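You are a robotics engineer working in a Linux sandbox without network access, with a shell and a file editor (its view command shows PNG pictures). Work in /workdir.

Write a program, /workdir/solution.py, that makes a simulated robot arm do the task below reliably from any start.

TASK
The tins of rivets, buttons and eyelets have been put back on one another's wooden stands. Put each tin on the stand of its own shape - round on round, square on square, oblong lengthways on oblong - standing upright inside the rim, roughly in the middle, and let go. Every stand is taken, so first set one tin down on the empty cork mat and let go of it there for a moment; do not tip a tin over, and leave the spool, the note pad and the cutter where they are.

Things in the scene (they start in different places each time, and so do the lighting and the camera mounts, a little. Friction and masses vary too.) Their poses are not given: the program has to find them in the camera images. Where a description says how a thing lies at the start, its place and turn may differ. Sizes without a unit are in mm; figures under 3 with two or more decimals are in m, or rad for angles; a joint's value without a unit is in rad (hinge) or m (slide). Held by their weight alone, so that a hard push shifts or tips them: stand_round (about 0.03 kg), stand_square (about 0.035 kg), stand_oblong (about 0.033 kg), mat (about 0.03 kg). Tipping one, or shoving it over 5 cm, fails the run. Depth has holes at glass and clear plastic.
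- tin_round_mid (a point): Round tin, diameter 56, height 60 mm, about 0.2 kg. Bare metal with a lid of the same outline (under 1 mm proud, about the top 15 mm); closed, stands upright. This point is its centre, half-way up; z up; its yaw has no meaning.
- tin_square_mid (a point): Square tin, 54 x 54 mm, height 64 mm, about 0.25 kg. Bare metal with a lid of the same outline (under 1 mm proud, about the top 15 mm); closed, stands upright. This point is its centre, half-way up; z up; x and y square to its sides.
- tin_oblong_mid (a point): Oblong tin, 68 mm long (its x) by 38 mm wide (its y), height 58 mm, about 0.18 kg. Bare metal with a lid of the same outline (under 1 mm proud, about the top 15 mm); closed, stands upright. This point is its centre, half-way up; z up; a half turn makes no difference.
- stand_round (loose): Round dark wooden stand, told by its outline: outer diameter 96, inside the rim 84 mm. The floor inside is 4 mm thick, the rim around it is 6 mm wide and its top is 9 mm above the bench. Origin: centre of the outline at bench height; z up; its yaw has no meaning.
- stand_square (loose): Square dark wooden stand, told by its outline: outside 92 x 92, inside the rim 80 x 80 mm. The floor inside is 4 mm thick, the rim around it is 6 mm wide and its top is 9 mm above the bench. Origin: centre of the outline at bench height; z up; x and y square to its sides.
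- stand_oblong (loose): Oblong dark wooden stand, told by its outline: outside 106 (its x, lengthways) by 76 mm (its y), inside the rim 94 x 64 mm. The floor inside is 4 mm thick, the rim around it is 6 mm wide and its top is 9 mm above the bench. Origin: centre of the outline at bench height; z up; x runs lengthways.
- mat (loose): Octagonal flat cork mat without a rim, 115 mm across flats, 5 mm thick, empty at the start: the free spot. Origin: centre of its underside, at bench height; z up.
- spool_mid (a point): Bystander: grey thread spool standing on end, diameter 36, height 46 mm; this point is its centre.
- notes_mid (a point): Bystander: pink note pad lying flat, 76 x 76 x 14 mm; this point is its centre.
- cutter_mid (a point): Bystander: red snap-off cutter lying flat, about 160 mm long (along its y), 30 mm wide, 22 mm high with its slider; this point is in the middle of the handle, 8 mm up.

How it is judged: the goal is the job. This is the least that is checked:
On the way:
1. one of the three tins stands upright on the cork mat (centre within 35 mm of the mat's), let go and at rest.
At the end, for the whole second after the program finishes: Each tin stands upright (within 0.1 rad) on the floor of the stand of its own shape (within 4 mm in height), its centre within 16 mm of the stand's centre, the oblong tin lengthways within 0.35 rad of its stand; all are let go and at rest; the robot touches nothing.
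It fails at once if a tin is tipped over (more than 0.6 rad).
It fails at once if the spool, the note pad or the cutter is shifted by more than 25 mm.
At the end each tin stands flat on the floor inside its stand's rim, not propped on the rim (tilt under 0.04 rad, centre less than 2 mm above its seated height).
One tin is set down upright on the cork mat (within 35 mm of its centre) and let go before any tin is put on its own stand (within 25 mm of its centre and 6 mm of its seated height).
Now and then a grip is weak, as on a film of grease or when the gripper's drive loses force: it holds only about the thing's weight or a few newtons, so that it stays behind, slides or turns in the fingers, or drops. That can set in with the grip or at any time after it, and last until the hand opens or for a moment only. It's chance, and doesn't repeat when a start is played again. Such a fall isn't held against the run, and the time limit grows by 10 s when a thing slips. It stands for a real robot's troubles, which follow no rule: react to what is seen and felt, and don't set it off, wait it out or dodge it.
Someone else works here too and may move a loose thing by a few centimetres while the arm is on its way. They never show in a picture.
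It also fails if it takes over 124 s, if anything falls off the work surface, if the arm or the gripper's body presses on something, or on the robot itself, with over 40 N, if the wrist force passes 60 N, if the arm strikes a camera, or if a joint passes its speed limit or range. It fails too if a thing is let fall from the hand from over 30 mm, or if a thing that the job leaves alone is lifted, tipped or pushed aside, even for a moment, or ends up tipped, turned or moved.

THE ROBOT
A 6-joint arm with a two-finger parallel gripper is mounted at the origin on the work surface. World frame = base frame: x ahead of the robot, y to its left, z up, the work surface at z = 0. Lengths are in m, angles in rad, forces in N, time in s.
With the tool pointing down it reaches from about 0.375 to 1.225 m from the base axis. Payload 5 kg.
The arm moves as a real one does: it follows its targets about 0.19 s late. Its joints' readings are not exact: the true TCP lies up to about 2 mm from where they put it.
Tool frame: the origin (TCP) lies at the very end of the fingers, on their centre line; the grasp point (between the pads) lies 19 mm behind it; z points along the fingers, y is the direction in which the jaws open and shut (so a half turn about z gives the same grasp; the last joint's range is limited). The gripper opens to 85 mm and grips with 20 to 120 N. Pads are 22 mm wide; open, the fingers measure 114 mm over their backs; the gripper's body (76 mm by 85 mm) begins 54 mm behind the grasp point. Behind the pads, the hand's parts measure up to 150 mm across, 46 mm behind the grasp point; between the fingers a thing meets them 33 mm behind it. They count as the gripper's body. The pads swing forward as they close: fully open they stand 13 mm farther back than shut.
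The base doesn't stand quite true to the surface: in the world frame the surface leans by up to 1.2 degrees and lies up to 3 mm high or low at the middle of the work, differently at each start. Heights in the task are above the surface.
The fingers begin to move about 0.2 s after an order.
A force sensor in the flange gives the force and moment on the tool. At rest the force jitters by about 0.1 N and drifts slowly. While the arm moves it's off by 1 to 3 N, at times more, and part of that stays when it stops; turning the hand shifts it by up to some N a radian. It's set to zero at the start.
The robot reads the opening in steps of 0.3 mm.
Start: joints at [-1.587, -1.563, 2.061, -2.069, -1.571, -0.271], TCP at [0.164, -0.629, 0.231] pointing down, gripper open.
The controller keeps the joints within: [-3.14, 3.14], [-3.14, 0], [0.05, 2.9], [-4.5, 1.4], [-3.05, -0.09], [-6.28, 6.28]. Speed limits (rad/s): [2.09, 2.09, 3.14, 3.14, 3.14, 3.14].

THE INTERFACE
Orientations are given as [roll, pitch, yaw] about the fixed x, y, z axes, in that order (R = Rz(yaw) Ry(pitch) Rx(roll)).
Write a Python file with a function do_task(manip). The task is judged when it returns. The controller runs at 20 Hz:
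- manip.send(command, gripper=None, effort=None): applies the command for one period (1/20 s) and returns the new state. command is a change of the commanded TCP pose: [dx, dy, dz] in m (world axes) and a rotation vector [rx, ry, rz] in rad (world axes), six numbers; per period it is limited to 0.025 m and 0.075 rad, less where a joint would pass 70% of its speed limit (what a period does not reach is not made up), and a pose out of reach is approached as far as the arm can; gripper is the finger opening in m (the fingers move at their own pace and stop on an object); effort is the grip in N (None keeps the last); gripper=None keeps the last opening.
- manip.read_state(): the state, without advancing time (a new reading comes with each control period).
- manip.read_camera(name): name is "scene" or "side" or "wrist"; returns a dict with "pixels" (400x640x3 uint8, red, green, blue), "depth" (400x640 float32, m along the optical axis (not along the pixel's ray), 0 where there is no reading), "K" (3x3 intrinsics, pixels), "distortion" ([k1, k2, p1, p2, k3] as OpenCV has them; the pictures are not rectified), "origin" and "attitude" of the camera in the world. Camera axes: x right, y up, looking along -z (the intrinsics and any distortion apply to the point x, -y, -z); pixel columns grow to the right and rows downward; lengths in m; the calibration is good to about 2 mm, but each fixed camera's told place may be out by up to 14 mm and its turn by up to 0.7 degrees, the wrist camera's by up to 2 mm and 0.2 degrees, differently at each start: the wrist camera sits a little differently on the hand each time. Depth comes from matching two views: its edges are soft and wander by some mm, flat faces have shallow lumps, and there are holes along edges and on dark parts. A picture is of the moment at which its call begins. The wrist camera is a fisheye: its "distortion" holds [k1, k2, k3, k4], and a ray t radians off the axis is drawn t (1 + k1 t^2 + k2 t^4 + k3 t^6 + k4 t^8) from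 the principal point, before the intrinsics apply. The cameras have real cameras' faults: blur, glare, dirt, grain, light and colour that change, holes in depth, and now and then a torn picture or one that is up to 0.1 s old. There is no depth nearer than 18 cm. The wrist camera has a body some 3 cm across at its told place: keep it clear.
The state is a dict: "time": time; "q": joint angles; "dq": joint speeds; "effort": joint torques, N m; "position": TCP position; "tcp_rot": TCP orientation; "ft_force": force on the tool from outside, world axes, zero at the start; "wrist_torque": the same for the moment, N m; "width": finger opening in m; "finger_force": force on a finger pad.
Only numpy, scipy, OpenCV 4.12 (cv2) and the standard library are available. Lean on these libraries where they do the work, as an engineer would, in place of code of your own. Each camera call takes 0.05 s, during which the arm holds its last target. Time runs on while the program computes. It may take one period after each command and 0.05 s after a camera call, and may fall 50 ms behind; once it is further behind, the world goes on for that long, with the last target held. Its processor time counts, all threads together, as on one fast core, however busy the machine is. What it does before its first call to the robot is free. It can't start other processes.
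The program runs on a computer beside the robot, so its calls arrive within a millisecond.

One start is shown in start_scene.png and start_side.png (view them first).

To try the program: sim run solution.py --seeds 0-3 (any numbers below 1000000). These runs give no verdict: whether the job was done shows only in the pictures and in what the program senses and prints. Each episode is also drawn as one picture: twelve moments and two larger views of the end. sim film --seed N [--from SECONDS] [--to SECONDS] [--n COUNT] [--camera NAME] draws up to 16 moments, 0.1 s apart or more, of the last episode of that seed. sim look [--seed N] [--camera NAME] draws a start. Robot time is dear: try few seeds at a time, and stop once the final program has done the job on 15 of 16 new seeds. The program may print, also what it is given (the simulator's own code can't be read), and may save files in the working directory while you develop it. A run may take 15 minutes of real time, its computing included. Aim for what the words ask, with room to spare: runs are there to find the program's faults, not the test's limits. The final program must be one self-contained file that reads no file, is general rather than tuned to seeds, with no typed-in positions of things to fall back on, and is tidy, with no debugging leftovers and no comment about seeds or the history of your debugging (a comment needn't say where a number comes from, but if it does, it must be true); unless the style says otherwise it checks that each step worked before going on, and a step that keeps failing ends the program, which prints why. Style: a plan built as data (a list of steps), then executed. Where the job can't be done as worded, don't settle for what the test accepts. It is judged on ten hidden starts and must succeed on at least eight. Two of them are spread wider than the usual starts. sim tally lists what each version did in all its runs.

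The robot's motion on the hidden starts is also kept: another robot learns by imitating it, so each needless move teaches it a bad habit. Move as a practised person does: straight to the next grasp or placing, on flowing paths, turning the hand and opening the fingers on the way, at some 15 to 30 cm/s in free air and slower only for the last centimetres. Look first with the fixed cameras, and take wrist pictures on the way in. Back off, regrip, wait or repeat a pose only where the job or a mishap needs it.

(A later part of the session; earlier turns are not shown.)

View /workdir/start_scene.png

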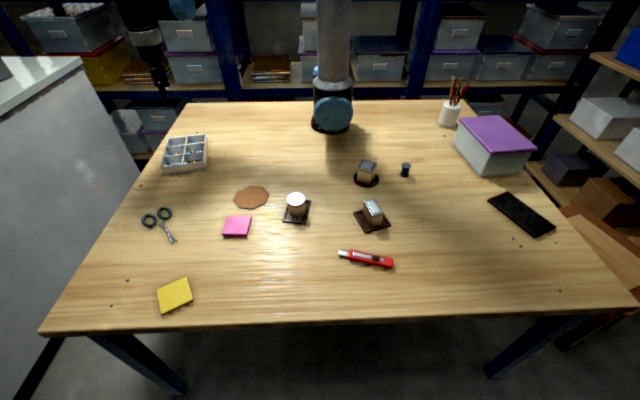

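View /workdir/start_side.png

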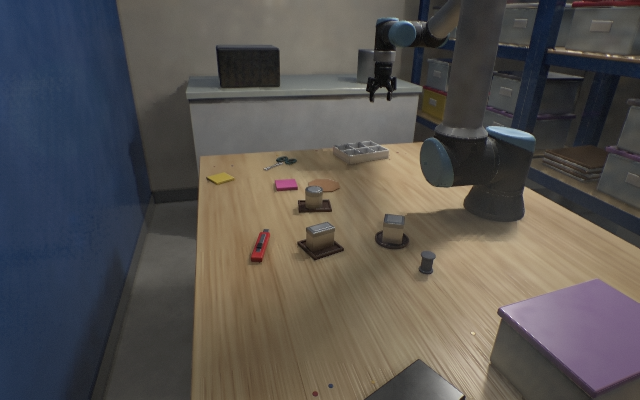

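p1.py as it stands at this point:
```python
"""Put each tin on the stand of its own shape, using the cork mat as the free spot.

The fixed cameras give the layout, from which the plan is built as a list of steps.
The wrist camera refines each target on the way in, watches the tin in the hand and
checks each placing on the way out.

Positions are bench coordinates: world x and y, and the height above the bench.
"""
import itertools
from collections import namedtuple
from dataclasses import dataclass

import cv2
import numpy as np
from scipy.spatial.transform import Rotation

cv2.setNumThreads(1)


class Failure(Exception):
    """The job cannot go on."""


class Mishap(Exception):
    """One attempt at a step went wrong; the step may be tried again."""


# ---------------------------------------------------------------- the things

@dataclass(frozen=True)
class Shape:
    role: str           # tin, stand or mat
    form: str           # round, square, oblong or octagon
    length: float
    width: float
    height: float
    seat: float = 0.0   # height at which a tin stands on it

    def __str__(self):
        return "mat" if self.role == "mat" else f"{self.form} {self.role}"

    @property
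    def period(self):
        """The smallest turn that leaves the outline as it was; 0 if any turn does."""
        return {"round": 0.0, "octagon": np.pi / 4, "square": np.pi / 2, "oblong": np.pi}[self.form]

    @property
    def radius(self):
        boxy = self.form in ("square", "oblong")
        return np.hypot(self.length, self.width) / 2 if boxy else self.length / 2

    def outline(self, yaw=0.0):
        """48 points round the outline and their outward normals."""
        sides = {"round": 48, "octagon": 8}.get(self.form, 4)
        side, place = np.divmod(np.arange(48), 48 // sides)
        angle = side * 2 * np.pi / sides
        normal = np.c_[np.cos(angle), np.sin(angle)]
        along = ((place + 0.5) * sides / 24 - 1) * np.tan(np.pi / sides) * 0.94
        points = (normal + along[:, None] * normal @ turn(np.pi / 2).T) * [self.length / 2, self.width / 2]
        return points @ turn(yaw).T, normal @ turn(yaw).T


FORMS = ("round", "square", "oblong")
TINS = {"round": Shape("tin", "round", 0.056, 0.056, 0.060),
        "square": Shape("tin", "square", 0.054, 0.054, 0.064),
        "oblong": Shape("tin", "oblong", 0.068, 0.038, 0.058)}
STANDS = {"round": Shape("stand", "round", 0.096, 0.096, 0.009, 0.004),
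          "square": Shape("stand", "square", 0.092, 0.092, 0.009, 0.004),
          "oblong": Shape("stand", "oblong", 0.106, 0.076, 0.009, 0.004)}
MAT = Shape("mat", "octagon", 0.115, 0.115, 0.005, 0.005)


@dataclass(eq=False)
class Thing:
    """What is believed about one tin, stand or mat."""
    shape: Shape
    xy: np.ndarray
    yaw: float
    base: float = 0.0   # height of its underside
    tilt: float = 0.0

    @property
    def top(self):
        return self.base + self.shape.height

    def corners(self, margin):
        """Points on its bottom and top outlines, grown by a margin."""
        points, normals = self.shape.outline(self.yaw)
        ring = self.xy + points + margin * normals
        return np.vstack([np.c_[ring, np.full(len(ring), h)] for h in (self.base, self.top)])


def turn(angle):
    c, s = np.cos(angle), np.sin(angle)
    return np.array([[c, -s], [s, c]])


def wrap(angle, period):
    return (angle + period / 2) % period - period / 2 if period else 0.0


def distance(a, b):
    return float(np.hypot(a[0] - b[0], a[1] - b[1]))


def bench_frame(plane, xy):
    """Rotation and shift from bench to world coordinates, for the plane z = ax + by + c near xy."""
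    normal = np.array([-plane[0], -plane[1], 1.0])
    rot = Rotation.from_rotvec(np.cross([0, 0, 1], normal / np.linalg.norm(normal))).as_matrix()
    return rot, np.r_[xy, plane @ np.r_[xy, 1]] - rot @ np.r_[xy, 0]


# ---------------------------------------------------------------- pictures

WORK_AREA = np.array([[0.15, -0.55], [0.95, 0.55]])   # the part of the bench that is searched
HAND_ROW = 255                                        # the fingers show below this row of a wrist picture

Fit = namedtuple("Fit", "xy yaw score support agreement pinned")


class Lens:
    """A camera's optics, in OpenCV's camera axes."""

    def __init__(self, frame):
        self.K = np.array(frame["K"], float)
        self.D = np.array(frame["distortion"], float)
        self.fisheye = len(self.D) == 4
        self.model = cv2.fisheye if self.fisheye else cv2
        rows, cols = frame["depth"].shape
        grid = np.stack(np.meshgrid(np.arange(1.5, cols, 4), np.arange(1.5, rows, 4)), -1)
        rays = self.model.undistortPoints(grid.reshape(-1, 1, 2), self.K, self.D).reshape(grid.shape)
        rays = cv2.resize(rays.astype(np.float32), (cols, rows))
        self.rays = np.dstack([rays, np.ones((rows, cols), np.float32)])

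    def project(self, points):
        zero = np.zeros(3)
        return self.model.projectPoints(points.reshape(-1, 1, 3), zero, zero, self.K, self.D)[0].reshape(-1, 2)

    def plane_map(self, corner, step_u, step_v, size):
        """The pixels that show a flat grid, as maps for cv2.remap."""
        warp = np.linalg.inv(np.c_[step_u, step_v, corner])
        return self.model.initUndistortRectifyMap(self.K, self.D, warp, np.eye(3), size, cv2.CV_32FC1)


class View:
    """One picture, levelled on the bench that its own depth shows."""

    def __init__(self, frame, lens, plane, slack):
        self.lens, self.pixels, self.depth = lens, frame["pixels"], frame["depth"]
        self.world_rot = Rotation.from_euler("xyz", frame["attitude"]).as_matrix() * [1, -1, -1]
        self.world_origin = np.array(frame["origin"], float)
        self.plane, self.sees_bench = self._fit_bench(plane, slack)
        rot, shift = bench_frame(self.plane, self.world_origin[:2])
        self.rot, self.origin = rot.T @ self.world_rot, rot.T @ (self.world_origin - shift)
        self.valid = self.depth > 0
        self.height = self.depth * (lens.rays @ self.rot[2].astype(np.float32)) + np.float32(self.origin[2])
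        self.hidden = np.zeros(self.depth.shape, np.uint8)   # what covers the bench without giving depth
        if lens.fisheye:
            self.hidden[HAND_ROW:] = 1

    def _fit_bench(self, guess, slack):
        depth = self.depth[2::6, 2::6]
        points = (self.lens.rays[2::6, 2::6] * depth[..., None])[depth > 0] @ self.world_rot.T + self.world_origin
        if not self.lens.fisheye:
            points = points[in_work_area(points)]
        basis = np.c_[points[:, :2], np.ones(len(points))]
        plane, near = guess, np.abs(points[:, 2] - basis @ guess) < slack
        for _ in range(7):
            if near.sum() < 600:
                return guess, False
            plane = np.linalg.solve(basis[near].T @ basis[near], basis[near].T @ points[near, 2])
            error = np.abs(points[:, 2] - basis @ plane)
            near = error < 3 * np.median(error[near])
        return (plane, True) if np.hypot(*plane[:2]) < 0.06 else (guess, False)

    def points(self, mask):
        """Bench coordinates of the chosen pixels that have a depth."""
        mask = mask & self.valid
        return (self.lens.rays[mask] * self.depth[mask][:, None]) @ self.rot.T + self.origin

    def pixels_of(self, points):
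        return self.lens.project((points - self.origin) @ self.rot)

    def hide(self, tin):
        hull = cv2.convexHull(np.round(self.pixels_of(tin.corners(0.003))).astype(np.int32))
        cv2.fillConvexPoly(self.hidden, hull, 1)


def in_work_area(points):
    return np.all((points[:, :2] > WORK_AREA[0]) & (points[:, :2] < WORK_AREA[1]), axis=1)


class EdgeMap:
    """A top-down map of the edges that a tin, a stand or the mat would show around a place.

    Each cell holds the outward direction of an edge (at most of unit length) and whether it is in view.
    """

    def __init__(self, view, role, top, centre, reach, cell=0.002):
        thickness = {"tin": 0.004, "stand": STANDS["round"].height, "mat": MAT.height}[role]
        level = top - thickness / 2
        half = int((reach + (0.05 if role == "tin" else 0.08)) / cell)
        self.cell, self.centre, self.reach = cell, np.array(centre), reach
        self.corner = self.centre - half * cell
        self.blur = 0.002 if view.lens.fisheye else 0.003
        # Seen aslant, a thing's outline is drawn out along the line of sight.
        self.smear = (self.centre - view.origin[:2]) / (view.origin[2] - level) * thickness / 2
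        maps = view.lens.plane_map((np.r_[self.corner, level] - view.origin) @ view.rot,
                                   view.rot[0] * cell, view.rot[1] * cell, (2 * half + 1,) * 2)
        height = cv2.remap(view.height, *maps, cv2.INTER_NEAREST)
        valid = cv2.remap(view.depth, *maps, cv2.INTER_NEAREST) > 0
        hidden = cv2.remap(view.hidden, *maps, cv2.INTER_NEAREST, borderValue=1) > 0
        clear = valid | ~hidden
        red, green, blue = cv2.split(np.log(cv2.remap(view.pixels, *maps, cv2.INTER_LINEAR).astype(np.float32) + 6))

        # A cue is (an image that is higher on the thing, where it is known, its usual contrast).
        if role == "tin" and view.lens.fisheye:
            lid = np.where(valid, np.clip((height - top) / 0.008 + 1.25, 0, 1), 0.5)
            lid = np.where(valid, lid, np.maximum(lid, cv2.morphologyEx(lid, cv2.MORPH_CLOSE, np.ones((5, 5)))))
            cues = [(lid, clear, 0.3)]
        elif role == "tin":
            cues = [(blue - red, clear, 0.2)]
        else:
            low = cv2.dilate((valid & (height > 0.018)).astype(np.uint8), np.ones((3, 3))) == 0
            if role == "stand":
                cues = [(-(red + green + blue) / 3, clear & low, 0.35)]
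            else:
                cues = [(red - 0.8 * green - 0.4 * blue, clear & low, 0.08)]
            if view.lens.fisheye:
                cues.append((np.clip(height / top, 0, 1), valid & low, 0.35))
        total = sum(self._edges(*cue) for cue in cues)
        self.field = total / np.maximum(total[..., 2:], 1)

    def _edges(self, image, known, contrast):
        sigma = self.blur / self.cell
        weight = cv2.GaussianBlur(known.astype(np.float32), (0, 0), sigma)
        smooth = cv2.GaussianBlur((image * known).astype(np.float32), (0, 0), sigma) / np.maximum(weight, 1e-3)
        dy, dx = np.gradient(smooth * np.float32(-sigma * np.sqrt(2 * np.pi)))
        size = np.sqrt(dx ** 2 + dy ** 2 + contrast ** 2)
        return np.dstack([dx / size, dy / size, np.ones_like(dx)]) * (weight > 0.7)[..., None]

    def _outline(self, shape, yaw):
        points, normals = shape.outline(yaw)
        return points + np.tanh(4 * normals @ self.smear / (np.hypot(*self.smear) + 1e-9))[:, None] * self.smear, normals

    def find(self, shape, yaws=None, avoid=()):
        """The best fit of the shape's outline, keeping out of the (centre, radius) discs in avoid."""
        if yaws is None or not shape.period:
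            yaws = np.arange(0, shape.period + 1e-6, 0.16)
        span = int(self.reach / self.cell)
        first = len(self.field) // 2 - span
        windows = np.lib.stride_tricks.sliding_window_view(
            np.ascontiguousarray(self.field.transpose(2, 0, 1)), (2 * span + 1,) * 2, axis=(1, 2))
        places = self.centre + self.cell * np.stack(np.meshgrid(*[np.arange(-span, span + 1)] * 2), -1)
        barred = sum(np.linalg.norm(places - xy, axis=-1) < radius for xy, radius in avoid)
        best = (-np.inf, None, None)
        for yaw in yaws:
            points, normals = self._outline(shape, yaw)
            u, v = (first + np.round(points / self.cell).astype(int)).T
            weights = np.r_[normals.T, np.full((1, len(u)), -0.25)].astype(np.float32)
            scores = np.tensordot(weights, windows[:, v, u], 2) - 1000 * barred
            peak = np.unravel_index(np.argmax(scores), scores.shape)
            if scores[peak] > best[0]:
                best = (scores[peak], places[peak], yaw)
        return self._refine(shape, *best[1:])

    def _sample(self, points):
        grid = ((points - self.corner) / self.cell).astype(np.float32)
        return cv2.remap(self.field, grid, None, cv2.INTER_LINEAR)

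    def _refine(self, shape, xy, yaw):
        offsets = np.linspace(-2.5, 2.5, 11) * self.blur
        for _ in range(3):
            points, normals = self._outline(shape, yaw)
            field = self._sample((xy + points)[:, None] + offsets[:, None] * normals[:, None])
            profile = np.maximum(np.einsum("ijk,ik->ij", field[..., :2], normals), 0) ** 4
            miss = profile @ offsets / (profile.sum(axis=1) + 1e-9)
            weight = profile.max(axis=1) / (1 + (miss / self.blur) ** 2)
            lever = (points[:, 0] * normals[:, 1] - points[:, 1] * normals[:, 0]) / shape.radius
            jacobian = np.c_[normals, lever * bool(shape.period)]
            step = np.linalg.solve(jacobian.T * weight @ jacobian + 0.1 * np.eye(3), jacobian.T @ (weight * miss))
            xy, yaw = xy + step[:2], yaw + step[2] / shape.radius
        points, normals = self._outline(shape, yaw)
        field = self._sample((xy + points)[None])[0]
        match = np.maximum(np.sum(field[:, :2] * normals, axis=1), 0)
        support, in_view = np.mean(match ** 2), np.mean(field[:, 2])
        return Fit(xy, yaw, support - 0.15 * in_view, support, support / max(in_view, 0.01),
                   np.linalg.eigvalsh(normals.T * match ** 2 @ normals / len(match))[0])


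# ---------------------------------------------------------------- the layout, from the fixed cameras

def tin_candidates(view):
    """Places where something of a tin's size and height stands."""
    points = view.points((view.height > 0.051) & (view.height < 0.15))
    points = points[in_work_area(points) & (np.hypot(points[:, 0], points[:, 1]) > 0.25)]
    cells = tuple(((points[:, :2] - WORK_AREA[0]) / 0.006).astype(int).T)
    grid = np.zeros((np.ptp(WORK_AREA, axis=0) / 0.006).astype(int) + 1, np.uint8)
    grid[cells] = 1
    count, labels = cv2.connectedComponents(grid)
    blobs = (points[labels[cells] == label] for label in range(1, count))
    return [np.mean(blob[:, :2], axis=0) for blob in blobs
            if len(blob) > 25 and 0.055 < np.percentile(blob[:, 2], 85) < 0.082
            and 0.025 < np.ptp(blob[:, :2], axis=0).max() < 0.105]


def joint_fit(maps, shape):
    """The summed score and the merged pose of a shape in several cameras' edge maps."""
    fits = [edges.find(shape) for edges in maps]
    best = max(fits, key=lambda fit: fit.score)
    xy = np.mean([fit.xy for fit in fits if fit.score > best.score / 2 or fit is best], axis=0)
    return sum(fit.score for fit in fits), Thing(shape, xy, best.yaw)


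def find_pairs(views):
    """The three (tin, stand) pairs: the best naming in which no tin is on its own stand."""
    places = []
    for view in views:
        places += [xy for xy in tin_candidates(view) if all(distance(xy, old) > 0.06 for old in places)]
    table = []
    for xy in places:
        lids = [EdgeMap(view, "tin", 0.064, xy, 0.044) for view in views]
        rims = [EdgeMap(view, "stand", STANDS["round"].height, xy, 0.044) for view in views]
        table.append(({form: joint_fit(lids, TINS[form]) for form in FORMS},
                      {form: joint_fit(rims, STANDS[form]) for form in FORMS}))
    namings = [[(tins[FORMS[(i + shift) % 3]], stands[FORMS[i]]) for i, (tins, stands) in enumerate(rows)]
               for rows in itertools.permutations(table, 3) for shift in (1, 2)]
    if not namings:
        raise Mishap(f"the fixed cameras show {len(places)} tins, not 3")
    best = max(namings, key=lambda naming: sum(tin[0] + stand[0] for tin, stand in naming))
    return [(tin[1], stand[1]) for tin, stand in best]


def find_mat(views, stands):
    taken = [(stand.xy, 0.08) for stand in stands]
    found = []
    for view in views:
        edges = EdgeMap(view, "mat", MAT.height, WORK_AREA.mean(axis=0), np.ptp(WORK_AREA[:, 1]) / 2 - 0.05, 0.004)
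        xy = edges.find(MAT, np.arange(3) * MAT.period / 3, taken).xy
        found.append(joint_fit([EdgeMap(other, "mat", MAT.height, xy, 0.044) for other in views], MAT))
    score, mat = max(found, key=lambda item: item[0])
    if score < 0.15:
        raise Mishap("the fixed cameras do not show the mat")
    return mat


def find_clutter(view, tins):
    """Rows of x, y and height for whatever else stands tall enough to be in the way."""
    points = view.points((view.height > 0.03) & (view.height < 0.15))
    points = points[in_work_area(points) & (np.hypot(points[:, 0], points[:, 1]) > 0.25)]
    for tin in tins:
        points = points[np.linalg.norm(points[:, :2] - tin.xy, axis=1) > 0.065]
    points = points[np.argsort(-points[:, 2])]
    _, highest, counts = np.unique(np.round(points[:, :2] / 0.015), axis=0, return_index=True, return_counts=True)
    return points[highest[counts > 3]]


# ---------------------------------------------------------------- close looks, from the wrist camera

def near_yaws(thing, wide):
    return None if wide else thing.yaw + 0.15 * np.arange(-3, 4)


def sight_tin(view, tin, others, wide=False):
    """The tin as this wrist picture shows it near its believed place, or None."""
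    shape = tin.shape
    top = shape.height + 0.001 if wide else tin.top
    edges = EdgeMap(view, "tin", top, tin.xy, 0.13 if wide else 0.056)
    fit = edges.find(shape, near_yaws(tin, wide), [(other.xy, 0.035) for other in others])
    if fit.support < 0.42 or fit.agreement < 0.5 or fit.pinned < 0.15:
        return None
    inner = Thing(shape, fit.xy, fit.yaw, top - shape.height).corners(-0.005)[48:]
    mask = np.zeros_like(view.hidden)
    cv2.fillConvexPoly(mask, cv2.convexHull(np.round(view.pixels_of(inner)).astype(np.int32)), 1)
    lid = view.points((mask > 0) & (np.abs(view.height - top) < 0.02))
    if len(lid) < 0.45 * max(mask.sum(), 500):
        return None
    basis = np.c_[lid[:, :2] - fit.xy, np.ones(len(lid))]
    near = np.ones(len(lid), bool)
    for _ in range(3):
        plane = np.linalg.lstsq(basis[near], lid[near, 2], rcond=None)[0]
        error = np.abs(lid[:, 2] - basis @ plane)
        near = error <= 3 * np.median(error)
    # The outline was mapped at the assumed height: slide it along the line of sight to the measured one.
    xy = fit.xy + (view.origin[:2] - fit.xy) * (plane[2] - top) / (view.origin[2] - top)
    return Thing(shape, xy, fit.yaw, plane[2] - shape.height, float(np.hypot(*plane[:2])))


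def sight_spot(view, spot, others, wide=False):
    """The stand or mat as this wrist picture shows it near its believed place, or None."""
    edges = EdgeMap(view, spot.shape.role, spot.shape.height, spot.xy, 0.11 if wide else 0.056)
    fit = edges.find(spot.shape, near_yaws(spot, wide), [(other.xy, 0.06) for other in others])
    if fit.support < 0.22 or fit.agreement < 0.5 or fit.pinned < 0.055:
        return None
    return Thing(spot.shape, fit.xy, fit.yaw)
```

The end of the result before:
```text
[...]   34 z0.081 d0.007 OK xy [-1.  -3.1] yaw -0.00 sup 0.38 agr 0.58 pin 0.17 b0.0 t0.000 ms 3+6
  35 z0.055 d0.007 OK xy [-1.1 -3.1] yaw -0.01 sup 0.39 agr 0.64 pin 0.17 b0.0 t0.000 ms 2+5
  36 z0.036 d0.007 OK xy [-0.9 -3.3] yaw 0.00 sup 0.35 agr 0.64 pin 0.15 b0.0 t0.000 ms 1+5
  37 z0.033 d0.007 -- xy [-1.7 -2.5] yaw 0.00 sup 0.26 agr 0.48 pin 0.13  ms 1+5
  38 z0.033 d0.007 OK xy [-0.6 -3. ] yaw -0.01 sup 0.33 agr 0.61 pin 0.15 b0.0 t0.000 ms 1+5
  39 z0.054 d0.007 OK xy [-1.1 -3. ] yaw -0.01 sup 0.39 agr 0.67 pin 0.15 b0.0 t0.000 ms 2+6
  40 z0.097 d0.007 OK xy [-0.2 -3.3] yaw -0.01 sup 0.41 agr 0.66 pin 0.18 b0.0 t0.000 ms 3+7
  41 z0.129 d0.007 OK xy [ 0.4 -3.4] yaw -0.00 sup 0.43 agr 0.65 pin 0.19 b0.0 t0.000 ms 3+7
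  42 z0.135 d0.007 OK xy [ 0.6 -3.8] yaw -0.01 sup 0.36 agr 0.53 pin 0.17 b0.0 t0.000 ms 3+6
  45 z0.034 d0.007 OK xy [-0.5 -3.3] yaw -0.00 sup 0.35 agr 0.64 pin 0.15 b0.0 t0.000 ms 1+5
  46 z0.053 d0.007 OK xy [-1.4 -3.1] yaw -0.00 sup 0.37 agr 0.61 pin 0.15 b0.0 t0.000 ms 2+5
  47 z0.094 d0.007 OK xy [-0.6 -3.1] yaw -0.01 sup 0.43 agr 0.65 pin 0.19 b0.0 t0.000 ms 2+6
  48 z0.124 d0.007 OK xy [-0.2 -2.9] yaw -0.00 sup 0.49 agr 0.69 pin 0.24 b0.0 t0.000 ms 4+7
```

```bash
cd /workdir; python3 - <<'E'
s=open('p1.py').read()
s=s.replace("plane[2] - shape.height, float","plane[2] - LID - shape.height, float").replace("top = shape.height + 0.001 if wide else tin.top","top = LID + (shape.height if wide else tin.top)")
s=s.replace('''0.005, 0.005)
''','''0.005, 0.005)
LID = 0.001             # a lid stands this much proud of its tin
''',1)
a=s.index("    inner = Thing(shape, fit.xy"); b=s.index("    basis = np.c_[lid[:, :2]")
s=s[:a]+'''    mask = view.lid_mask(Thing(shape, fit.xy, fit.yaw, top - shape.height))
    lid = view.points(mask & (np.abs(view.height - top) < 0.02))
    if len(lid) < 0.45 * max(mask.sum(), 500):
        return None
'''+s[b:]
a=s.index("    def hide(self, tin):"); b=s.index("def in_work_area")
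s=s[:a]+'''    def _fill(self, image, points):
        return cv2.fillConvexPoly(image, cv2.convexHull(np.round(self.pixels_of(points)).astype(np.int32)), 1)

    def hide(self, tin):
        self._fill(self.hidden, np.vstack([tin.ring(0.003, tin.base), tin.ring(0.003, tin.top)]))

    def lid_mask(self, tin):
        return self._fill(np.zeros_like(self.hidden), tin.ring(-0.005, tin.top)) > 0


'''+s[b:]
a=s.index("    def corners(self"); b=s.index("def turn(")
s=s[:a]+'''    def ring(self, margin, height):
        """Points on its outline, grown by a margin, at a height."""
        points, normals = self.shape.outline(self.yaw)
        return np.c_[self.xy + points + margin * normals, np.full(len(points), height)]

    def update(self, seen):
        """Take in a new sighting: averaged if it agrees with the old belief, else as it is."""
        turned = wrap(seen.yaw - self.yaw, self.shape.period)
        share = 0.5 if distance(seen.xy, self.xy) < 0.003 and abs(turned) < 0.06 else 1.0
        self.xy, self.yaw = self.xy + share * (seen.xy - self.xy), self.yaw + share * turned
        self.base, self.tilt = seen.base, seen.tilt


'''+s[b:]
s+='''

def lid_is_gone(view, tin):
    """Whether the camera sees through the place where the lid should be."""
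    mask = view.lid_mask(tin)
    return np.sum(mask & view.valid & (view.height < tin.top - 0.02)) > 0.12 * max(mask.sum(), 500)


class Hold:
    """A tin in the hand. Its lid, as pictured at the grasp, shows later whether it has slipped."""

    CELL = 0.0005

    def __init__(self, tin, view, arm):
        self.tin, self.width = tin, arm.state["width"]
        self.hang = arm.measured[2] - tin.base          # from the TCP down to the tin's underside
        self.slide, self.shift, self.unsure = 0.0, 0.0, tin.tilt > 0.04
        tool = Rotation.from_euler("xyz", arm.state["tcp_rot"]).as_matrix()
        self.axes = tool.T @ view.world_rot             # rows: the tool's axes as the camera has them
        self.grasp_point = (arm.state["position"] - 0.019 * tool[:, 2] - view.world_origin) @ view.world_rot
        self.lid_level = self.hang - tin.shape.height + 0.019
        self.reference = self._lid(view, 0.0, 0.0, 0, 0)

    def _lid(self, view, slide, pitch, pad_x, pad_y):
        """The fine texture of the lid's front half, supposing that it has slid and turned so much."""
        x, y, z = Rotation.from_rotvec(pitch * self.axes[1]).apply(self.axes)
        half = self.tin.shape.width / 2 - 0.004
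        size = (int((self.tin.shape.length / 2 + 0.008) / self.CELL) + 2 * pad_x, int(2 * half / self.CELL) + 2 * pad_y)
        corner = (self.grasp_point + slide * self.axes[2] + self.lid_level * z
                  - (0.004 + pad_x * self.CELL) * x - (half + pad_y * self.CELL) * y)
        patch = cv2.remap(view.pixels, *view.lens.plane_map(corner, self.CELL * x, self.CELL * y, size), cv2.INTER_LINEAR)
        grey = np.log(cv2.cvtColor(patch, cv2.COLOR_RGB2GRAY).astype(np.float32) + 10)
        return np.tanh((cv2.GaussianBlur(grey, (0, 0), 0.8) - cv2.GaussianBlur(grey, (0, 0), 2.5)) / 0.05)

    def _match(self, view, slide, pitch):
        scores = cv2.matchTemplate(self._lid(view, slide, pitch, 24, 2), self.reference, cv2.TM_CCOEFF_NORMED)
        _, score, _, (column, _) = cv2.minMaxLoc(scores)
        return score, slide, pitch, (column - 24) * self.CELL

    def watch(self, view):
        """Measure how far the tin has slid down and along the pads."""
        best = max(self._match(view, self.slide + change, 0.0) for change in (-0.002, 0.0, 0.002))
        if best[0] < 0.6 or best[1] != self.slide:
            best = max(self._match(view, slide, 0.0) for slide in np.arange(-0.002, 0.037, 0.002))
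        if best[0] < 0.5:
            best = max(self._match(view, slide, pitch) for slide in np.arange(0, 0.03, 0.004)
                       for pitch in (-0.3, -0.15, 0.0, 0.15, 0.3))
        score, slide, pitch, shift = best
        self.unsure = score < 0.4 or pitch != 0 or self.tin.tilt > 0.04
        if score >= 0.4:
            self.slide, self.shift = slide, shift - pitch * self.hang


# ---------------------------------------------------------------- the arm

PERIOD = 0.05
SPEED, ACCEL = 0.28, 0.7            # along the bench
RISE, SINK, Z_ACCEL = 0.22, 0.16, 0.9
SPIN, SPIN_ACCEL = 0.92, 3.0
MIN_RADIUS = 0.40                   # paths keep this far from the base axis
MAX_OPENING = 0.085
GRIP = 20.0                         # light, so that a tin set down too early slides in the pads


def braking(gap, accel):
    """The signed speed from which a gap is closed with a soft stop."""
    ease = 0.08 * accel
    return np.sign(gap) * (np.sqrt(2 * accel * abs(gap) + ease ** 2) - ease)


def time_to_go(gap, speed, accel):
    return gap / speed + speed / (2 * accel) if gap > speed ** 2 / (2 * accel) else np.sqrt(2 * max(gap, 0) / accel)


def limited(vector, size):
    return vector * min(1.0, size / (np.linalg.norm(vector) + 1e-12))


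class Arm:
    """Moves the hand, square to the bench, with a velocity that carries over from goal to goal."""

    def __init__(self, manip):
        self.manip, self.lenses = manip, {}
        self.state = manip.read_state()
        self.sent = (np.array(self.state["position"]), Rotation.from_euler("xyz", self.state["tcp_rot"]))
        self.plane, self.seen_plane = np.zeros(3), np.zeros(3)
        self.position, self.yaw = self.measured, self.state["tcp_rot"][2]
        self.velocity, self.spin = np.zeros(3), 0.0
        self.opening = MAX_OPENING
        self.lifts = deque(maxlen=8)     # recent upward forces on the tool
        self.owed = 0.0                  # time spent on a picture that the next step makes up
        self.last_picture = -1.0

    @property
    def time(self):
        return self.state["time"]

    @property
    def measured(self):
        position = np.array(self.state["position"])
        rot, shift = bench_frame(self.plane, position[:2])
        return rot.T @ (position - shift)

    @property
    def push(self):
        """The sudden rise in the upward force on the tool."""
        return self.state["ft_force"][2] - np.median(self.lifts) if self.lifts else 0.0

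    def view(self, camera):
        frame = self.manip.read_camera(camera)
        self.state = self.manip.read_state()
        if camera not in self.lenses:
            self.lenses[camera] = Lens(frame)
        if camera != "wrist":
            return View(frame, self.lenses[camera], np.zeros(3), 0.045)
        view = View(frame, self.lenses[camera], self.seen_plane, 0.012 if self.seen_plane.any() else 0.04)
        if view.sees_bench and self.measured[2] > 0.065:
            self.seen_plane = view.plane
        self.last_picture = self.time
        return view

    def step(self, velocity=(0, 0, 0), spin=0.0, look=False):
        """One period towards the wanted velocity; with look, a wrist picture follows and is returned."""
        dt = PERIOD + max(self.owed, look * PERIOD / 2)
        self.owed = look * PERIOD / 2
        change = velocity - self.velocity
        self.velocity = limited(self.velocity + np.r_[limited(change[:2], 1.4 * ACCEL * dt),
                                                      limited(change[2:], 1.4 * Z_ACCEL * dt)], 0.3)
        self.spin += float(limited(spin - self.spin, 1.4 * SPIN_ACCEL * dt))
        self.position = self.position + self.velocity * dt
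        self.yaw += self.spin * dt
        ahead = np.r_[self.position[:2], 1]
        gap = self.seen_plane - self.plane
        self.plane = self.plane + gap / max(3, abs(gap @ ahead) / 0.0004, np.hypot(*gap[:2]) / 0.002)
        rot, shift = bench_frame(self.plane, self.position[:2])
        pose = (rot @ self.position + shift, Rotation.from_matrix(rot) * Rotation.from_euler("xyz", [np.pi, 0, self.yaw]))
        command = np.r_[pose[0] - self.sent[0], (pose[1] * self.sent[1].inv()).as_rotvec()]
        self.lifts.append(self.state["ft_force"][2])
        self.sent, self.state = pose, self.manip.send(command, gripper=self.opening, effort=GRIP)
        return self.view("wrist") if look else None

    def halt(self):
        """Stop at the height the hand has reached, taking back what the command is ahead."""
        self.position[2] += np.clip(self.measured[2] + 0.0004 - self.position[2], -0.02, 0.02)
        self.velocity[:] = 0
        self.step()

    def picture_due(self, interval):
        return self.time - self.last_picture > interval - 1.5 * PERIOD

    def is_over(self, xy, yaw):
        return distance(self.position, xy) < 0.005 and abs(yaw - self.yaw) < 0.08

    def steer(self, xy, yaw, height, cruise, floor, creep=0.0):
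        """The velocity and spin for an arc to a goal: up, across near the cruising height, and down.

        floor gives the least height at which the hand may pass each of a row of points.
        Past the goal height the hand goes on down at the creep speed.
        """
        here, z = self.position[:2], self.position[2]
        path = np.linspace(here, xy, 40)
        radii = np.linalg.norm(path, axis=1)
        path *= np.maximum(1, min(MIN_RADIUS, radii[0], radii[-1]) / radii)[:, None]
        run = np.r_[0, np.cumsum(np.linalg.norm(np.diff(path, axis=0), axis=1))]
        free, swing = run[-1], yaw - self.yaw

        if self.is_over(xy, yaw):
            climb = np.clip(braking(height - z, Z_ACCEL if height > z else Z_ACCEL / 2), -SINK, RISE)
            if creep:
                climb = min(climb, -creep)
        else:
            floors = floor(path)
            blocked = floors > z + 0.004 + 0.04 * max(self.velocity[2], 0)
            if blocked.any():
                free = run[max(np.argmax(blocked) - 1, 0)]
            left = max(time_to_go(run[-1] - 0.004, SPEED, ACCEL), time_to_go(abs(swing) - 0.07, SPIN, SPIN_ACCEL), PERIOD)
            lowest = max(floors.max(), min(height, cruise))
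            glide = (z - lowest) / left
            if z > cruise + 0.002 or glide > 0.55 * SINK or (self.velocity[2] < -0.02 and glide > 0):
                climb = -min(SINK, glide, braking(max(z - height, 0), Z_ACCEL / 2))
                if z < lowest:
                    climb = min(RISE, braking(lowest - z, Z_ACCEL))
            else:
                climb = min(RISE, braking(max(cruise, lowest) - z, Z_ACCEL))
            if blocked[0]:
                swing = 0.0

        heading = path[min(np.searchsorted(run, 0.06), len(path) - 1)] - here
        across = heading / (np.linalg.norm(heading) + 1e-9) * min(SPEED, braking(free, ACCEL))
        # The last joint turns for the base's swing as well as for the hand's.
        most_spin = min(SPIN, 1.4 - np.linalg.norm(self.velocity[:2]) / radii[0])
        return np.r_[across, climb], np.clip(braking(swing, SPIN_ACCEL), -most_spin, most_spin)


# ---------------------------------------------------------------- the job

GRASP_DEPTH = 0.037     # of the TCP below the tin's top
LOOK_HEIGHT = 0.145     # cruising height of the empty hand
LID_RANGE = 0.043       # the wrist camera has depth on a lid when the TCP is this far above it
STEP_TIME = 12.0        # after this long an attempt is given up
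MAX_MISHAPS = 4         # per tin moved

Step = namedtuple("Step", "action tin spot")


def make_plan(pairs, mat, start):
    """The steps of the shortest round: one tin to the mat, each next onto the stand just freed."""
    stand_under = dict(pairs)
    tin_for = {stand: tin for tin in stand_under for stand in stand_under.values() if tin.shape.form == stand.shape.form}

    def moves_from(first):
        moves = [(first, mat)]
        while len(moves) < 4:
            freed = stand_under[moves[-1][0]]
            moves.append((tin_for[freed], freed))
        return moves

    def length(moves):
        stops = [start] + [thing.xy for move in moves for thing in move]
        stops[-2] = mat.xy
        return sum(map(distance, stops, stops[1:]))

    moves = min(map(moves_from, stand_under), key=length)
    return [Step(action, tin, spot) for tin, spot in moves for action in ("pick", "place", "check")]


class Job:
    def __init__(self, manip):
        self.arm = Arm(manip)
        self.hold = None
        self.lost = set()       # tins whose place is not known
        for tries_left in (2, 1, 0):
            views = [self.arm.view("scene"), self.arm.view("side")]
            try:
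                pairs = find_pairs(views)
                self.mat = find_mat(views, [stand for _, stand in pairs])
                break
            except Mishap as mishap:
                if not tries_left:
                    raise Failure(mishap) from None
        self.under = dict(pairs)    # the stand or mat that each tin is on
        self.tins, self.spots = list(self.under), [*self.under.values(), self.mat]
        for tin, stand in pairs:
            tin.base = stand.shape.seat
        self.clutter = find_clutter(views[0], self.tins)
        self.arm.view("wrist")
        self.plan = make_plan(pairs, self.mat, self.arm.position[:2])
        self.index = 0

    def run(self):
        """Carry out the plan. After a mishap a tin still in hand is placed again, any other picked again."""
        mishaps = Counter()
        while self.index < len(self.plan):
            step = self.plan[self.index]
            try:
                getattr(self, step.action)(step.tin, step.spot)
                self.index += 1
            except Mishap as mishap:
                print(f"{self.arm.time:.1f} s, {step.action} {step.tin.shape}: {mishap}")
                mishaps[step.tin, step.spot] += 1
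                if mishaps[step.tin, step.spot] > MAX_MISHAPS:
                    raise Failure(f"the {step.tin.shape} could not be put on the {step.spot.shape}: {mishap}") from None
                self.index = self.plan.index(step._replace(action="place" if self.hold else "pick"))

    # -- what is in the way

    def obstacles(self, but=None):
        """Rows of x, y, height and radius."""
        tins = [[*tin.xy, tin.top, tin.shape.radius] for tin in self.tins if tin is not but]
        return np.vstack([tins, np.c_[self.clutter, np.full(len(self.clutter), 0.012)]])

    def floor(self, path):
        """The least height of the TCP over each point of a path."""
        if self.hold:
            below, margin, lowest = self.hold.hang + self.hold.slide, 0.03, 0.038
        else:
            below, margin, lowest = 0.0, 0.012, 0.08
        things = self.obstacles(self.hold and self.hold.tin)
        near = np.linalg.norm(path[:, None] - things[:, :2], axis=2) < things[:, 3] + 0.06
        return below + np.max(near * (things[:, 2] + margin), axis=1, initial=lowest)

    def hand_yaw(self, tin, xy, yaw, period):
        """Of the yaws that repeat with the period, the nearest one that leaves the fingers room."""
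        now = self.arm.yaw
        options = now + wrap(yaw - now, period) + (period or np.pi / 12) * np.arange(-6, 7)
        options = options[np.abs(options - np.arctan2(xy[1], xy[0])) < 5.0]
        things = self.obstacles(tin)
        fingers = [0.014, opening_for(tin) / 2 + 0.022]

        def cost(option):
            outside = np.maximum(np.abs((things[:, :2] - xy) @ turn(option)) - fingers, 0)
            room = np.min(np.linalg.norm(outside, axis=1) - things[:, 3])
            return abs(option - now) + 150 * max(0.012 - room, 0)

        return min(options, key=cost)

    def grasp_yaw(self, tin):
        return self.hand_yaw(tin, tin.xy, tin.yaw, tin.shape.period)

    # -- looking

    def see_tin(self, view, tin, wide=False):
        if view.origin[2] - CAMERA_RISE < tin.top + LID_RANGE:
            return False
        seen = sight_tin(view, tin, [other for other in self.tins if other is not tin], wide)
        if seen:
            tin.update(seen)
        return bool(seen)

    def see_spot(self, view, spot, wide=False):
        for tin in self.tins:
            if self.hold and tin is self.hold.tin:
                view.hide(self.hold.pose(view))
            elif distance(tin.xy, view.origin) < 0.25:
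                view.hide(tin)
        seen = sight_spot(view, spot, [other for other in self.spots if other is not spot], wide)
        if seen:
            spot.update(seen)
        return bool(seen)

    def attempt(self):
        """Paces a loop, and ends it with a mishap if it goes on too long."""
        deadline = self.arm.time + STEP_TIME
        while self.arm.time < deadline:
            yield
        raise Mishap("it takes too long")

    def search(self, thing, see):
        """Bring the wrist camera high over a thing's last known place and look for it all round."""
        arm = self.arm
        xy = thing.xy - turn(arm.yaw) @ [0.05 if self.hold else 0.02, 0]
        yaw, looks = arm.yaw, 0
        for _ in self.attempt():
            view = arm.step(*arm.steer(xy, yaw, 0.2, 0.2, self.floor), look=arm.measured[2] > 0.13 and arm.picture_due(0.25))
            self.check_grip()
            if view and see(view, thing, wide=True):
                return True
            looks += bool(view) and arm.is_over(xy, yaw) and arm.measured[2] > 0.19
            if looks > 1:
                return False

    def find_tin(self, tin):
        if not self.search(tin, self.see_tin):
            others = [other.xy for other in self.tins if other is not tin]
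            places = [xy for camera in ("scene", "side") for xy in tin_candidates(self.arm.view(camera))
                      if all(distance(xy, other) > 0.045 for other in others)]
            if places:
                tin.xy = min(places, key=lambda xy: distance(xy, tin.xy))
            if not places or not self.search(tin, self.see_tin):
                raise Mishap("it is not to be seen standing anywhere")
        self.lost.discard(tin)

    def check_grip(self):
        if self.hold and self.arm.state["width"] < self.hold.width - 0.006:
            tin, self.hold = self.hold.tin, None
            tin.xy, tin.yaw, tin.base = self.arm.measured[:2], self.arm.yaw, 0.0
            self.arm.opening = opening_for(tin)
            self.lost.add(tin)
            raise Mishap("it slipped out of the fingers")

    # -- the steps

    def pick(self, tin, _spot):
        arm = self.arm
        if tin in self.lost:
            self.find_tin(tin)
        arm.opening = opening_for(tin)
        yaw, sure, misses = self.grasp_yaw(tin), False, 0
        for _ in self.attempt():
            height = tin.top - GRASP_DEPTH if sure else tin.top + LID_RANGE + 0.012
            if sure and arm.is_over(tin.xy, yaw) and arm.position[2] < height + 0.004:
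                break
            near = distance(arm.measured, tin.xy)
            view = arm.step(*arm.steer(tin.xy, yaw, height, LOOK_HEIGHT, self.floor),
                            look=near < 0.14 and arm.position[2] > 0.05 and arm.picture_due(0.2))
            if arm.measured[2] < tin.top + 0.01 and arm.push > 8:
                arm.halt()
                self.lost.add(tin)
                raise Mishap("the fingers ran into something")
            if not view:
                continue
            if self.see_tin(view, tin):
                yaw = yaw + wrap(tin.yaw - yaw, tin.shape.period) if sure else self.grasp_yaw(tin)
                sure, misses = True, 0
            elif lid_is_gone(view, tin):
                sure = False
            if not sure and near < 0.02 and arm.measured[2] > tin.top + LID_RANGE:
                misses += 1
                if misses > 2:
                    self.lost.add(tin)
                    raise Mishap("it is not where it was")
            if self.under[tin]:
                self.see_spot(view, self.under[tin])
        self.close_on(tin, yaw)

    def close_on(self, tin, yaw):
        arm = self.arm
        arm.opening = 0.0
        deadline = arm.time + 1.2
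        while arm.time < deadline and arm.state["finger_force"] < 0.6 * GRIP:
            arm.step(*arm.steer(tin.xy, yaw, tin.top - GRASP_DEPTH, LOOK_HEIGHT, self.floor))
        view = arm.step(look=True)
        width, force = arm.state["width"], arm.state["finger_force"]
        if abs(width - tin.shape.width) > 0.006 or force < 0.6 * GRIP:
            self.let_go(tin)
            raise Mishap(f"no good grip: {width * 1000:.0f} mm, {force:.0f} N")
        self.hold, self.under[tin] = Hold(tin, view, arm), None

    def let_go(self, tin):
        arm = self.arm
        arm.opening = opening_for(tin)
        deadline = arm.time + 1.0
        arm.step()
        while arm.time < deadline and arm.state["width"] < tin.shape.width + 0.008:
            arm.step()
        self.hold = None

    def place(self, tin, spot):
        arm, hold = self.arm, self.hold
        period = tin.shape.period if spot.shape.role == "stand" else 0.0
        yaw = self.hand_yaw(tin, spot.xy, spot.yaw, period)
        sure, misses = False, 0
        for _ in self.attempt():
            xy = spot.xy - turn(yaw) @ [hold.shift if abs(hold.shift) > 0.002 else 0, 0]
            seated = spot.shape.seat + hold.hang
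            expected = seated + hold.slide
            if hold.unsure:
                height, creep = seated + 0.034, 0.018
            else:
                height, creep = expected + (0.004 if hold.slide < 0.003 else 0.008), 0.011
            if not sure:
                height, creep = expected + 0.05, 0.0
            near = distance(arm.measured, spot.xy)
            view = arm.step(*arm.steer(xy, yaw, height, hold.hang + hold.slide + 0.065, self.floor, creep),
                            look=arm.position[2] > expected + 0.01 and arm.picture_due(0.2 if near < 0.14 else 0.35))
            self.check_grip()
            if arm.is_over(xy, yaw) and arm.velocity[2] < 0:
                slow = arm.velocity[2] > -1.5 * creep
                if arm.push > (3.5 if slow else 7) or arm.measured[2] < seated - 0.003:
                    break
            if not view:
                continue
            hold.watch(view)
            if near < 0.14 and self.see_spot(view, spot):
                sure, misses = True, 0
                yaw += wrap(spot.yaw - yaw, period)
            elif near < 0.03:
                misses += 1
                sure = sure and misses < 2
                if misses > 4:
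                    if not self.search(spot, self.see_spot):
                        raise Mishap(f"the {spot.shape} is not to be seen")
                    misses = 0
        early = arm.measured[2] - seated
        arm.halt()
        if early > hold.slide + 0.0035:
            hold.watch(arm.view("wrist"))
            if not hold.unsure and early > hold.slide + 0.0035:
                raise Mishap(f"it touched down {(early - hold.slide) * 1000:.0f} mm too high")
        tin.xy = arm.measured[:2] + turn(arm.yaw) @ [hold.shift, 0]
        tin.yaw, tin.base, tin.tilt = arm.yaw, spot.shape.seat, 0.0
        self.under[tin] = spot
        self.let_go(tin)

    def check(self, tin, spot):
        """Rise, setting off for the next tin, and see on the way that this one stands as it should."""
        arm = self.arm
        following = self.plan[self.index + 1].tin if self.index + 1 < len(self.plan) else None
        xy, yaw = (following.xy, self.grasp_yaw(following)) if following else (tin.xy, arm.yaw)
        misses = 0
        for _ in self.attempt():
            view = arm.step(*arm.steer(xy, yaw, LOOK_HEIGHT, LOOK_HEIGHT, self.floor),
                            look=arm.measured[2] > tin.top + LID_RANGE and arm.picture_due(0.15))
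            if not view:
                continue
            if self.see_tin(view, tin):
                self.see_spot(view, spot)
                break
            misses += 1
            if misses > 1:
                xy, yaw = tin.xy, arm.yaw
            if misses > 8:
                self.lost.add(tin)
                raise Mishap("it is not where it was set down")
        off = distance(tin.xy, spot.xy)
        turned = abs(wrap(tin.yaw - spot.yaw, np.pi)) if tin.shape.form == spot.shape.form == "oblong" else 0.0
        if off > (0.025 if spot is self.mat else 0.010) or turned > 0.2:
            raise Mishap(f"it stands {off * 1000:.0f} mm and {turned:.2f} rad off the {spot.shape}")
        if tin.tilt > 0.045 or tin.base > spot.shape.seat + 0.003:
            raise Mishap(f"it does not stand flat on the {spot.shape}")

    def come_to_rest(self):
        while np.linalg.norm(self.arm.velocity) > 0 or self.arm.spin:
            self.arm.step()


def opening_for(tin):
    return min(MAX_OPENING, tin.shape.width + 0.032)


def do_task(manip):
    try:
        job = Job(manip)
        job.run()
        job.come_to_rest()
        print("Each tin stands on its own stand.")
    except Failure as failure:
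        print(f"Stopped: {failure}")
'''
s=s.replace("import namedtuple","import Counter, deque, namedtuple")
s=s.replace('''HAND_ROW = 255 ''','''CAMERA_RISE = 0.143                                   # the wrist camera's height over the TCP
HAND_ROW = 255 ''')
s=s.replace('''    def _lid(self, view, slide''','''    def pose(self, view):
        """Where the tin was when a picture was taken."""
        x, _, z = self.axes @ view.rot.T
        middle = view.origin + view.rot @ self.grasp_point + self.shift * x + (0.019 + self.hang + self.slide) * z
        return Thing(self.tin.shape, middle[:2], np.arctan2(x[1], x[0]), middle[2])

    def _lid(self, view, slide''')
s=s.replace("while np.linalg.norm(self.arm.velocity) > 0 or self.arm.spin:","while np.linalg.norm(self.arm.velocity) + abs(self.arm.spin) > 1e-6:")
open('solution.py','w').write(s)
E
cat > tail.py <<'E'

# ---- development logging
import pickle as _pk, time as _tm, os as _os
_L=[];_E=[];_F=[]
def _ev(*a): _E.append((_J['t'](),)+a)
_J={}
def _wrap(cls,name,post):
    f=getattr(cls,name)
    def g(self,*a,**k):
        r=f(self,*a,**k); post(self,r,*a,**k); return r
    setattr(cls,name,g)
_wrap(Arm,'step',lambda s,r,*a,**k:_L.append((s.time,s.position.copy(),s.measured,s.yaw,s.state['tcp_rot'][2],s.state['width'],s.state['finger_force'],np.array(s.state['ft_force']),s.velocity.copy(),s.opening)))
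_wrap(Arm,'view',lambda s,r,c:_F.append((s.time,c,r.pixels,r.depth,r.world_rot,r.world_origin,r.plane,dict(s.state))))
_wrap(Arm,'halt',lambda s,r:_ev('halt'))
_wrap(EdgeMap,'find',lambda s,r,sh,*a,**k:_ev('fit',str(sh),r,s.centre))
_om=Hold._match
def _m(s,*a):
    r=_om(s,*a); s.best=max(getattr(s,'best',(-1,)),r); return r
Hold._match=_m
def _w(s,r,v): _ev('watch',s.best,s.unsure); s.best=(-1,)
_wrap(Hold,'watch',_w)
_ou=Thing.update
def _u(s,seen):
    _ev('upd',str(s.shape),seen.xy.copy(),seen.xy-s.xy,wrap(seen.yaw-s.yaw,s.shape.period),seen.base,seen.tilt); _ou(s,seen)
Thing.update=_u
def _plain(x):
    return tuple(_plain(y) for y in x) if isinstance(x,tuple) else x
def _pl(s,r,tin,spot): _ev('done','place',str(tin.shape),str(spot.shape))
_wrap(Job,'place',_pl)
_wrap(Job,'pick',lambda s,r,t,p:_ev('done','pick',str(t.shape),s.hold.hang,s.hold.width))
def _ck(s,r,t,p):
    _ev('done','check',str(t.shape)); print('%.1f %s on %s off %.1f yaw %.2f base %.1f tilt %.3f'%(s.arm.time,t.shape,p.shape,1e3*distance(t.xy,p.xy),wrap(t.yaw-p.yaw,t.shape.period) if p.shape.role=='stand' else 0,t.base*1e3,t.tilt))
_wrap(Job,'check',_ck)
_do=do_task
def do_task(m):
    _J['t']=lambda:m.read_state()['time']
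    try: _do(m)
    finally:
        big=[(round(e[0],1),e[2],(e[4]*1e3).round().tolist()) for e in _E if e[1]=='upd' and np.hypot(*e[4])>.017]
        sl=[(round(e[0],1),round(e[2][0],2),round(e[2][1]*1e3),e[2][2],round(e[2][3]*1e3,1)) for e in _E if e[1]=='watch' and (e[3] or e[2][1]>.003)]
        tag='%05d'%(_F[0][5][2]*1e5)
        print('tag',tag,'jumps',big,'slides',sl)
        _pk.dump((_L,[_plain(e) for e in _E]),open('/workdir/data/r%s.log'%tag,'wb'))
        _pk.dump([(f[0],f[1],cv2.imencode('.jpg',f[2][...,::-1],[1,92])[1],(f[3]*1e4).clip(0,65535).astype(np.uint16) if i<2 or i%2==0 else None)+f[4:] for i,f in enumerate(_F[:190])],open('/workdir/data/r%s.fr'%tag,'wb'))
E
cat > show.py <<'E'
import pickle,sys,numpy as np
np.set_printoptions(suppress=True,precision=1,linewidth=200)
L,E=pickle.load(open('data/r%s.log'%sys.argv[1],'rb')); a,b=map(float,sys.argv[2:4])
o=[(l[0],0,'%.2f c%s m%s yaw %.2f w %.1f/%.0f ff %.0f F%s v%s'%(l[0],l[1]*1e3,(l[2]-l[1])*1e3,l[3],l[5]*1e3,l[9]*1e3,l[6],l[7],(l[8]*100).round())) for l in L] if len(sys.argv)<5 else []
for e in E:
    if e[1]=='fit': t='fit %s d%s sup %.2f agr %.2f pin %.2f'%(e[2],(e[3][0]-e[4])*1e3,*e[3][3:])
    elif e[1]=='upd': t='upd %s %s dyaw %.2f base %.1f tilt %.3f'%(e[2],e[3]*1e3,e[5],e[6]*1e3,e[7])
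    elif e[1]=='watch': t='watch %.2f slide %.0f pitch %.2f shift %.1f %s'%(e[2][0],e[2][1]*1e3,e[2][2],e[2][3]*1e3,e[3])
    else: t=str(e[1:])
    o.append((e[0],1,'      %.2f '%e[0]+t))
for t,_,x in sorted(o,key=lambda x:x[:2]):
    if a<=t<=b: print(x)
E
cat solution.py tail.py > dev.py; sim run dev.py --seeds 0-1
```

```text
seed 0: ran (29.09 s, 1.59 s of it while the program computed)
  peaks (forces smoothed over 0.04 s; joint_speed as a share of its limit): {'wrist_N': 45.4, 'joint_speed': 0.48}
  printed:
    7.3 oblong tin on mat off 3.3 yaw 0.00 base 5.2 tilt 0.004
    14.1 square tin on square stand off 4.7 yaw -0.02 base 4.3 tilt 0.013
    21.0 round tin on round stand off 0.8 yaw 0.00 base 4.0 tilt 0.006
    27.6 oblong tin on oblong stand off 2.0 yaw -0.00 base 4.3 tilt 0.004
    Each tin stands on its own stand.
    tag 71470 jumps [] slides [(10.2, 0.49, 4, -0.15, -5.5), (10.5, 0.45, 4, -0.15, -5.5), (10.8, 0.45, 12, -0.3, -12.0), (11.0, 0.45, 12, -0.3, -12.0), (11.2, 0.45, 12, -0.3, -12.0), (11.5, 0.45, 12, -0.3, -12.0), (22.9, 0.61, 4, 0.0, -0.5), (23.3, 0.44, 8, -0.15, -5.5), (23.6, 0.32, 12, -0.15, -7.5), (23.8, 0.25, 12, -0.15, -7.5), (24.1, 0.24, 12, -0.15, -7.5), (24.3, 0.22, 4, 0.3, 11.5), (24.6, 0.22, 4, 0.3, 11.5), (24.8, 0.23, 12, -0.15, -7.5), (25.1, 0.25, 4, 0.3, 11.5), (25.3, 0.26, 4, 0.3, 11.5), (25.6, 0.24, 4, 0.3, 11.5)]
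seed 1: ran (34.27 s, 1.32 s of it while the program computed)
  peaks (forces smoothed over 0.04 s; joint_speed as a share of its limit): {'wrist_N': 39.65, 'joint_speed': 0.48}
  printed:
    10.2 square tin on mat off 0.3 yaw 0.00 base 4.9 tilt 0.006
    16.6 round tin on round stand off 0.9 yaw 0.00 base 3.8 tilt 0.002
    19.0 s, place oblong tin: it slipped out of the fingers
    24.8 oblong tin on oblong stand off 0.1 yaw 0.00 base 3.9 tilt 0.004
    32.8 square tin on square stand off 9.8 yaw 0.02 base 3.9 tilt 0.003
    Each tin stands on its own stand.
    tag 65731 jumps [] slides [(4.4, 0.81, 4, 0.0, -0.5), (4.8, 0.69, 4, 0.0, -0.5), (5.2, 0.72, 4, 0.0, -0.5), (5.6, 0.67, 4, 0.0, -0.5), (5.9, 0.66, 4, 0.0, -0.5), (6.1, 0.66, 4, 0.0, -0.5), (6.4, 0.66, 4, 0.0, -0.5), (6.6, 0.64, 4, 0.0, -0.5), (19.0, 0.75, 30, 0.0, -4.0), (28.3, 0.46, 8, 0.3, -1.5), (28.5, 0.46, 8, 0.3, -1.5), (28.8, 0.46, 8, 0.3, -1.5), (29.0, 0.46, 8, 0.3, -1.5), (29.3, 0.46, 8, 0.3, -1.5), (29.6, 0.45, 8, 0.3, -1.5), (29.8, 0.45, 8, 0.3, -1.5), (30.1, 0.46, 8, 0.3, -1.5), (30.3, 0.45, 8, 0.3, -1.5), (30.6, 0.45, 8, 0.3, -1.5)]
seed 0 drawn, picture: /workdir/pics/film_20_0.png
seed 1 drawn, picture: /workdir/pics/film_20_1.png
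2 run
```

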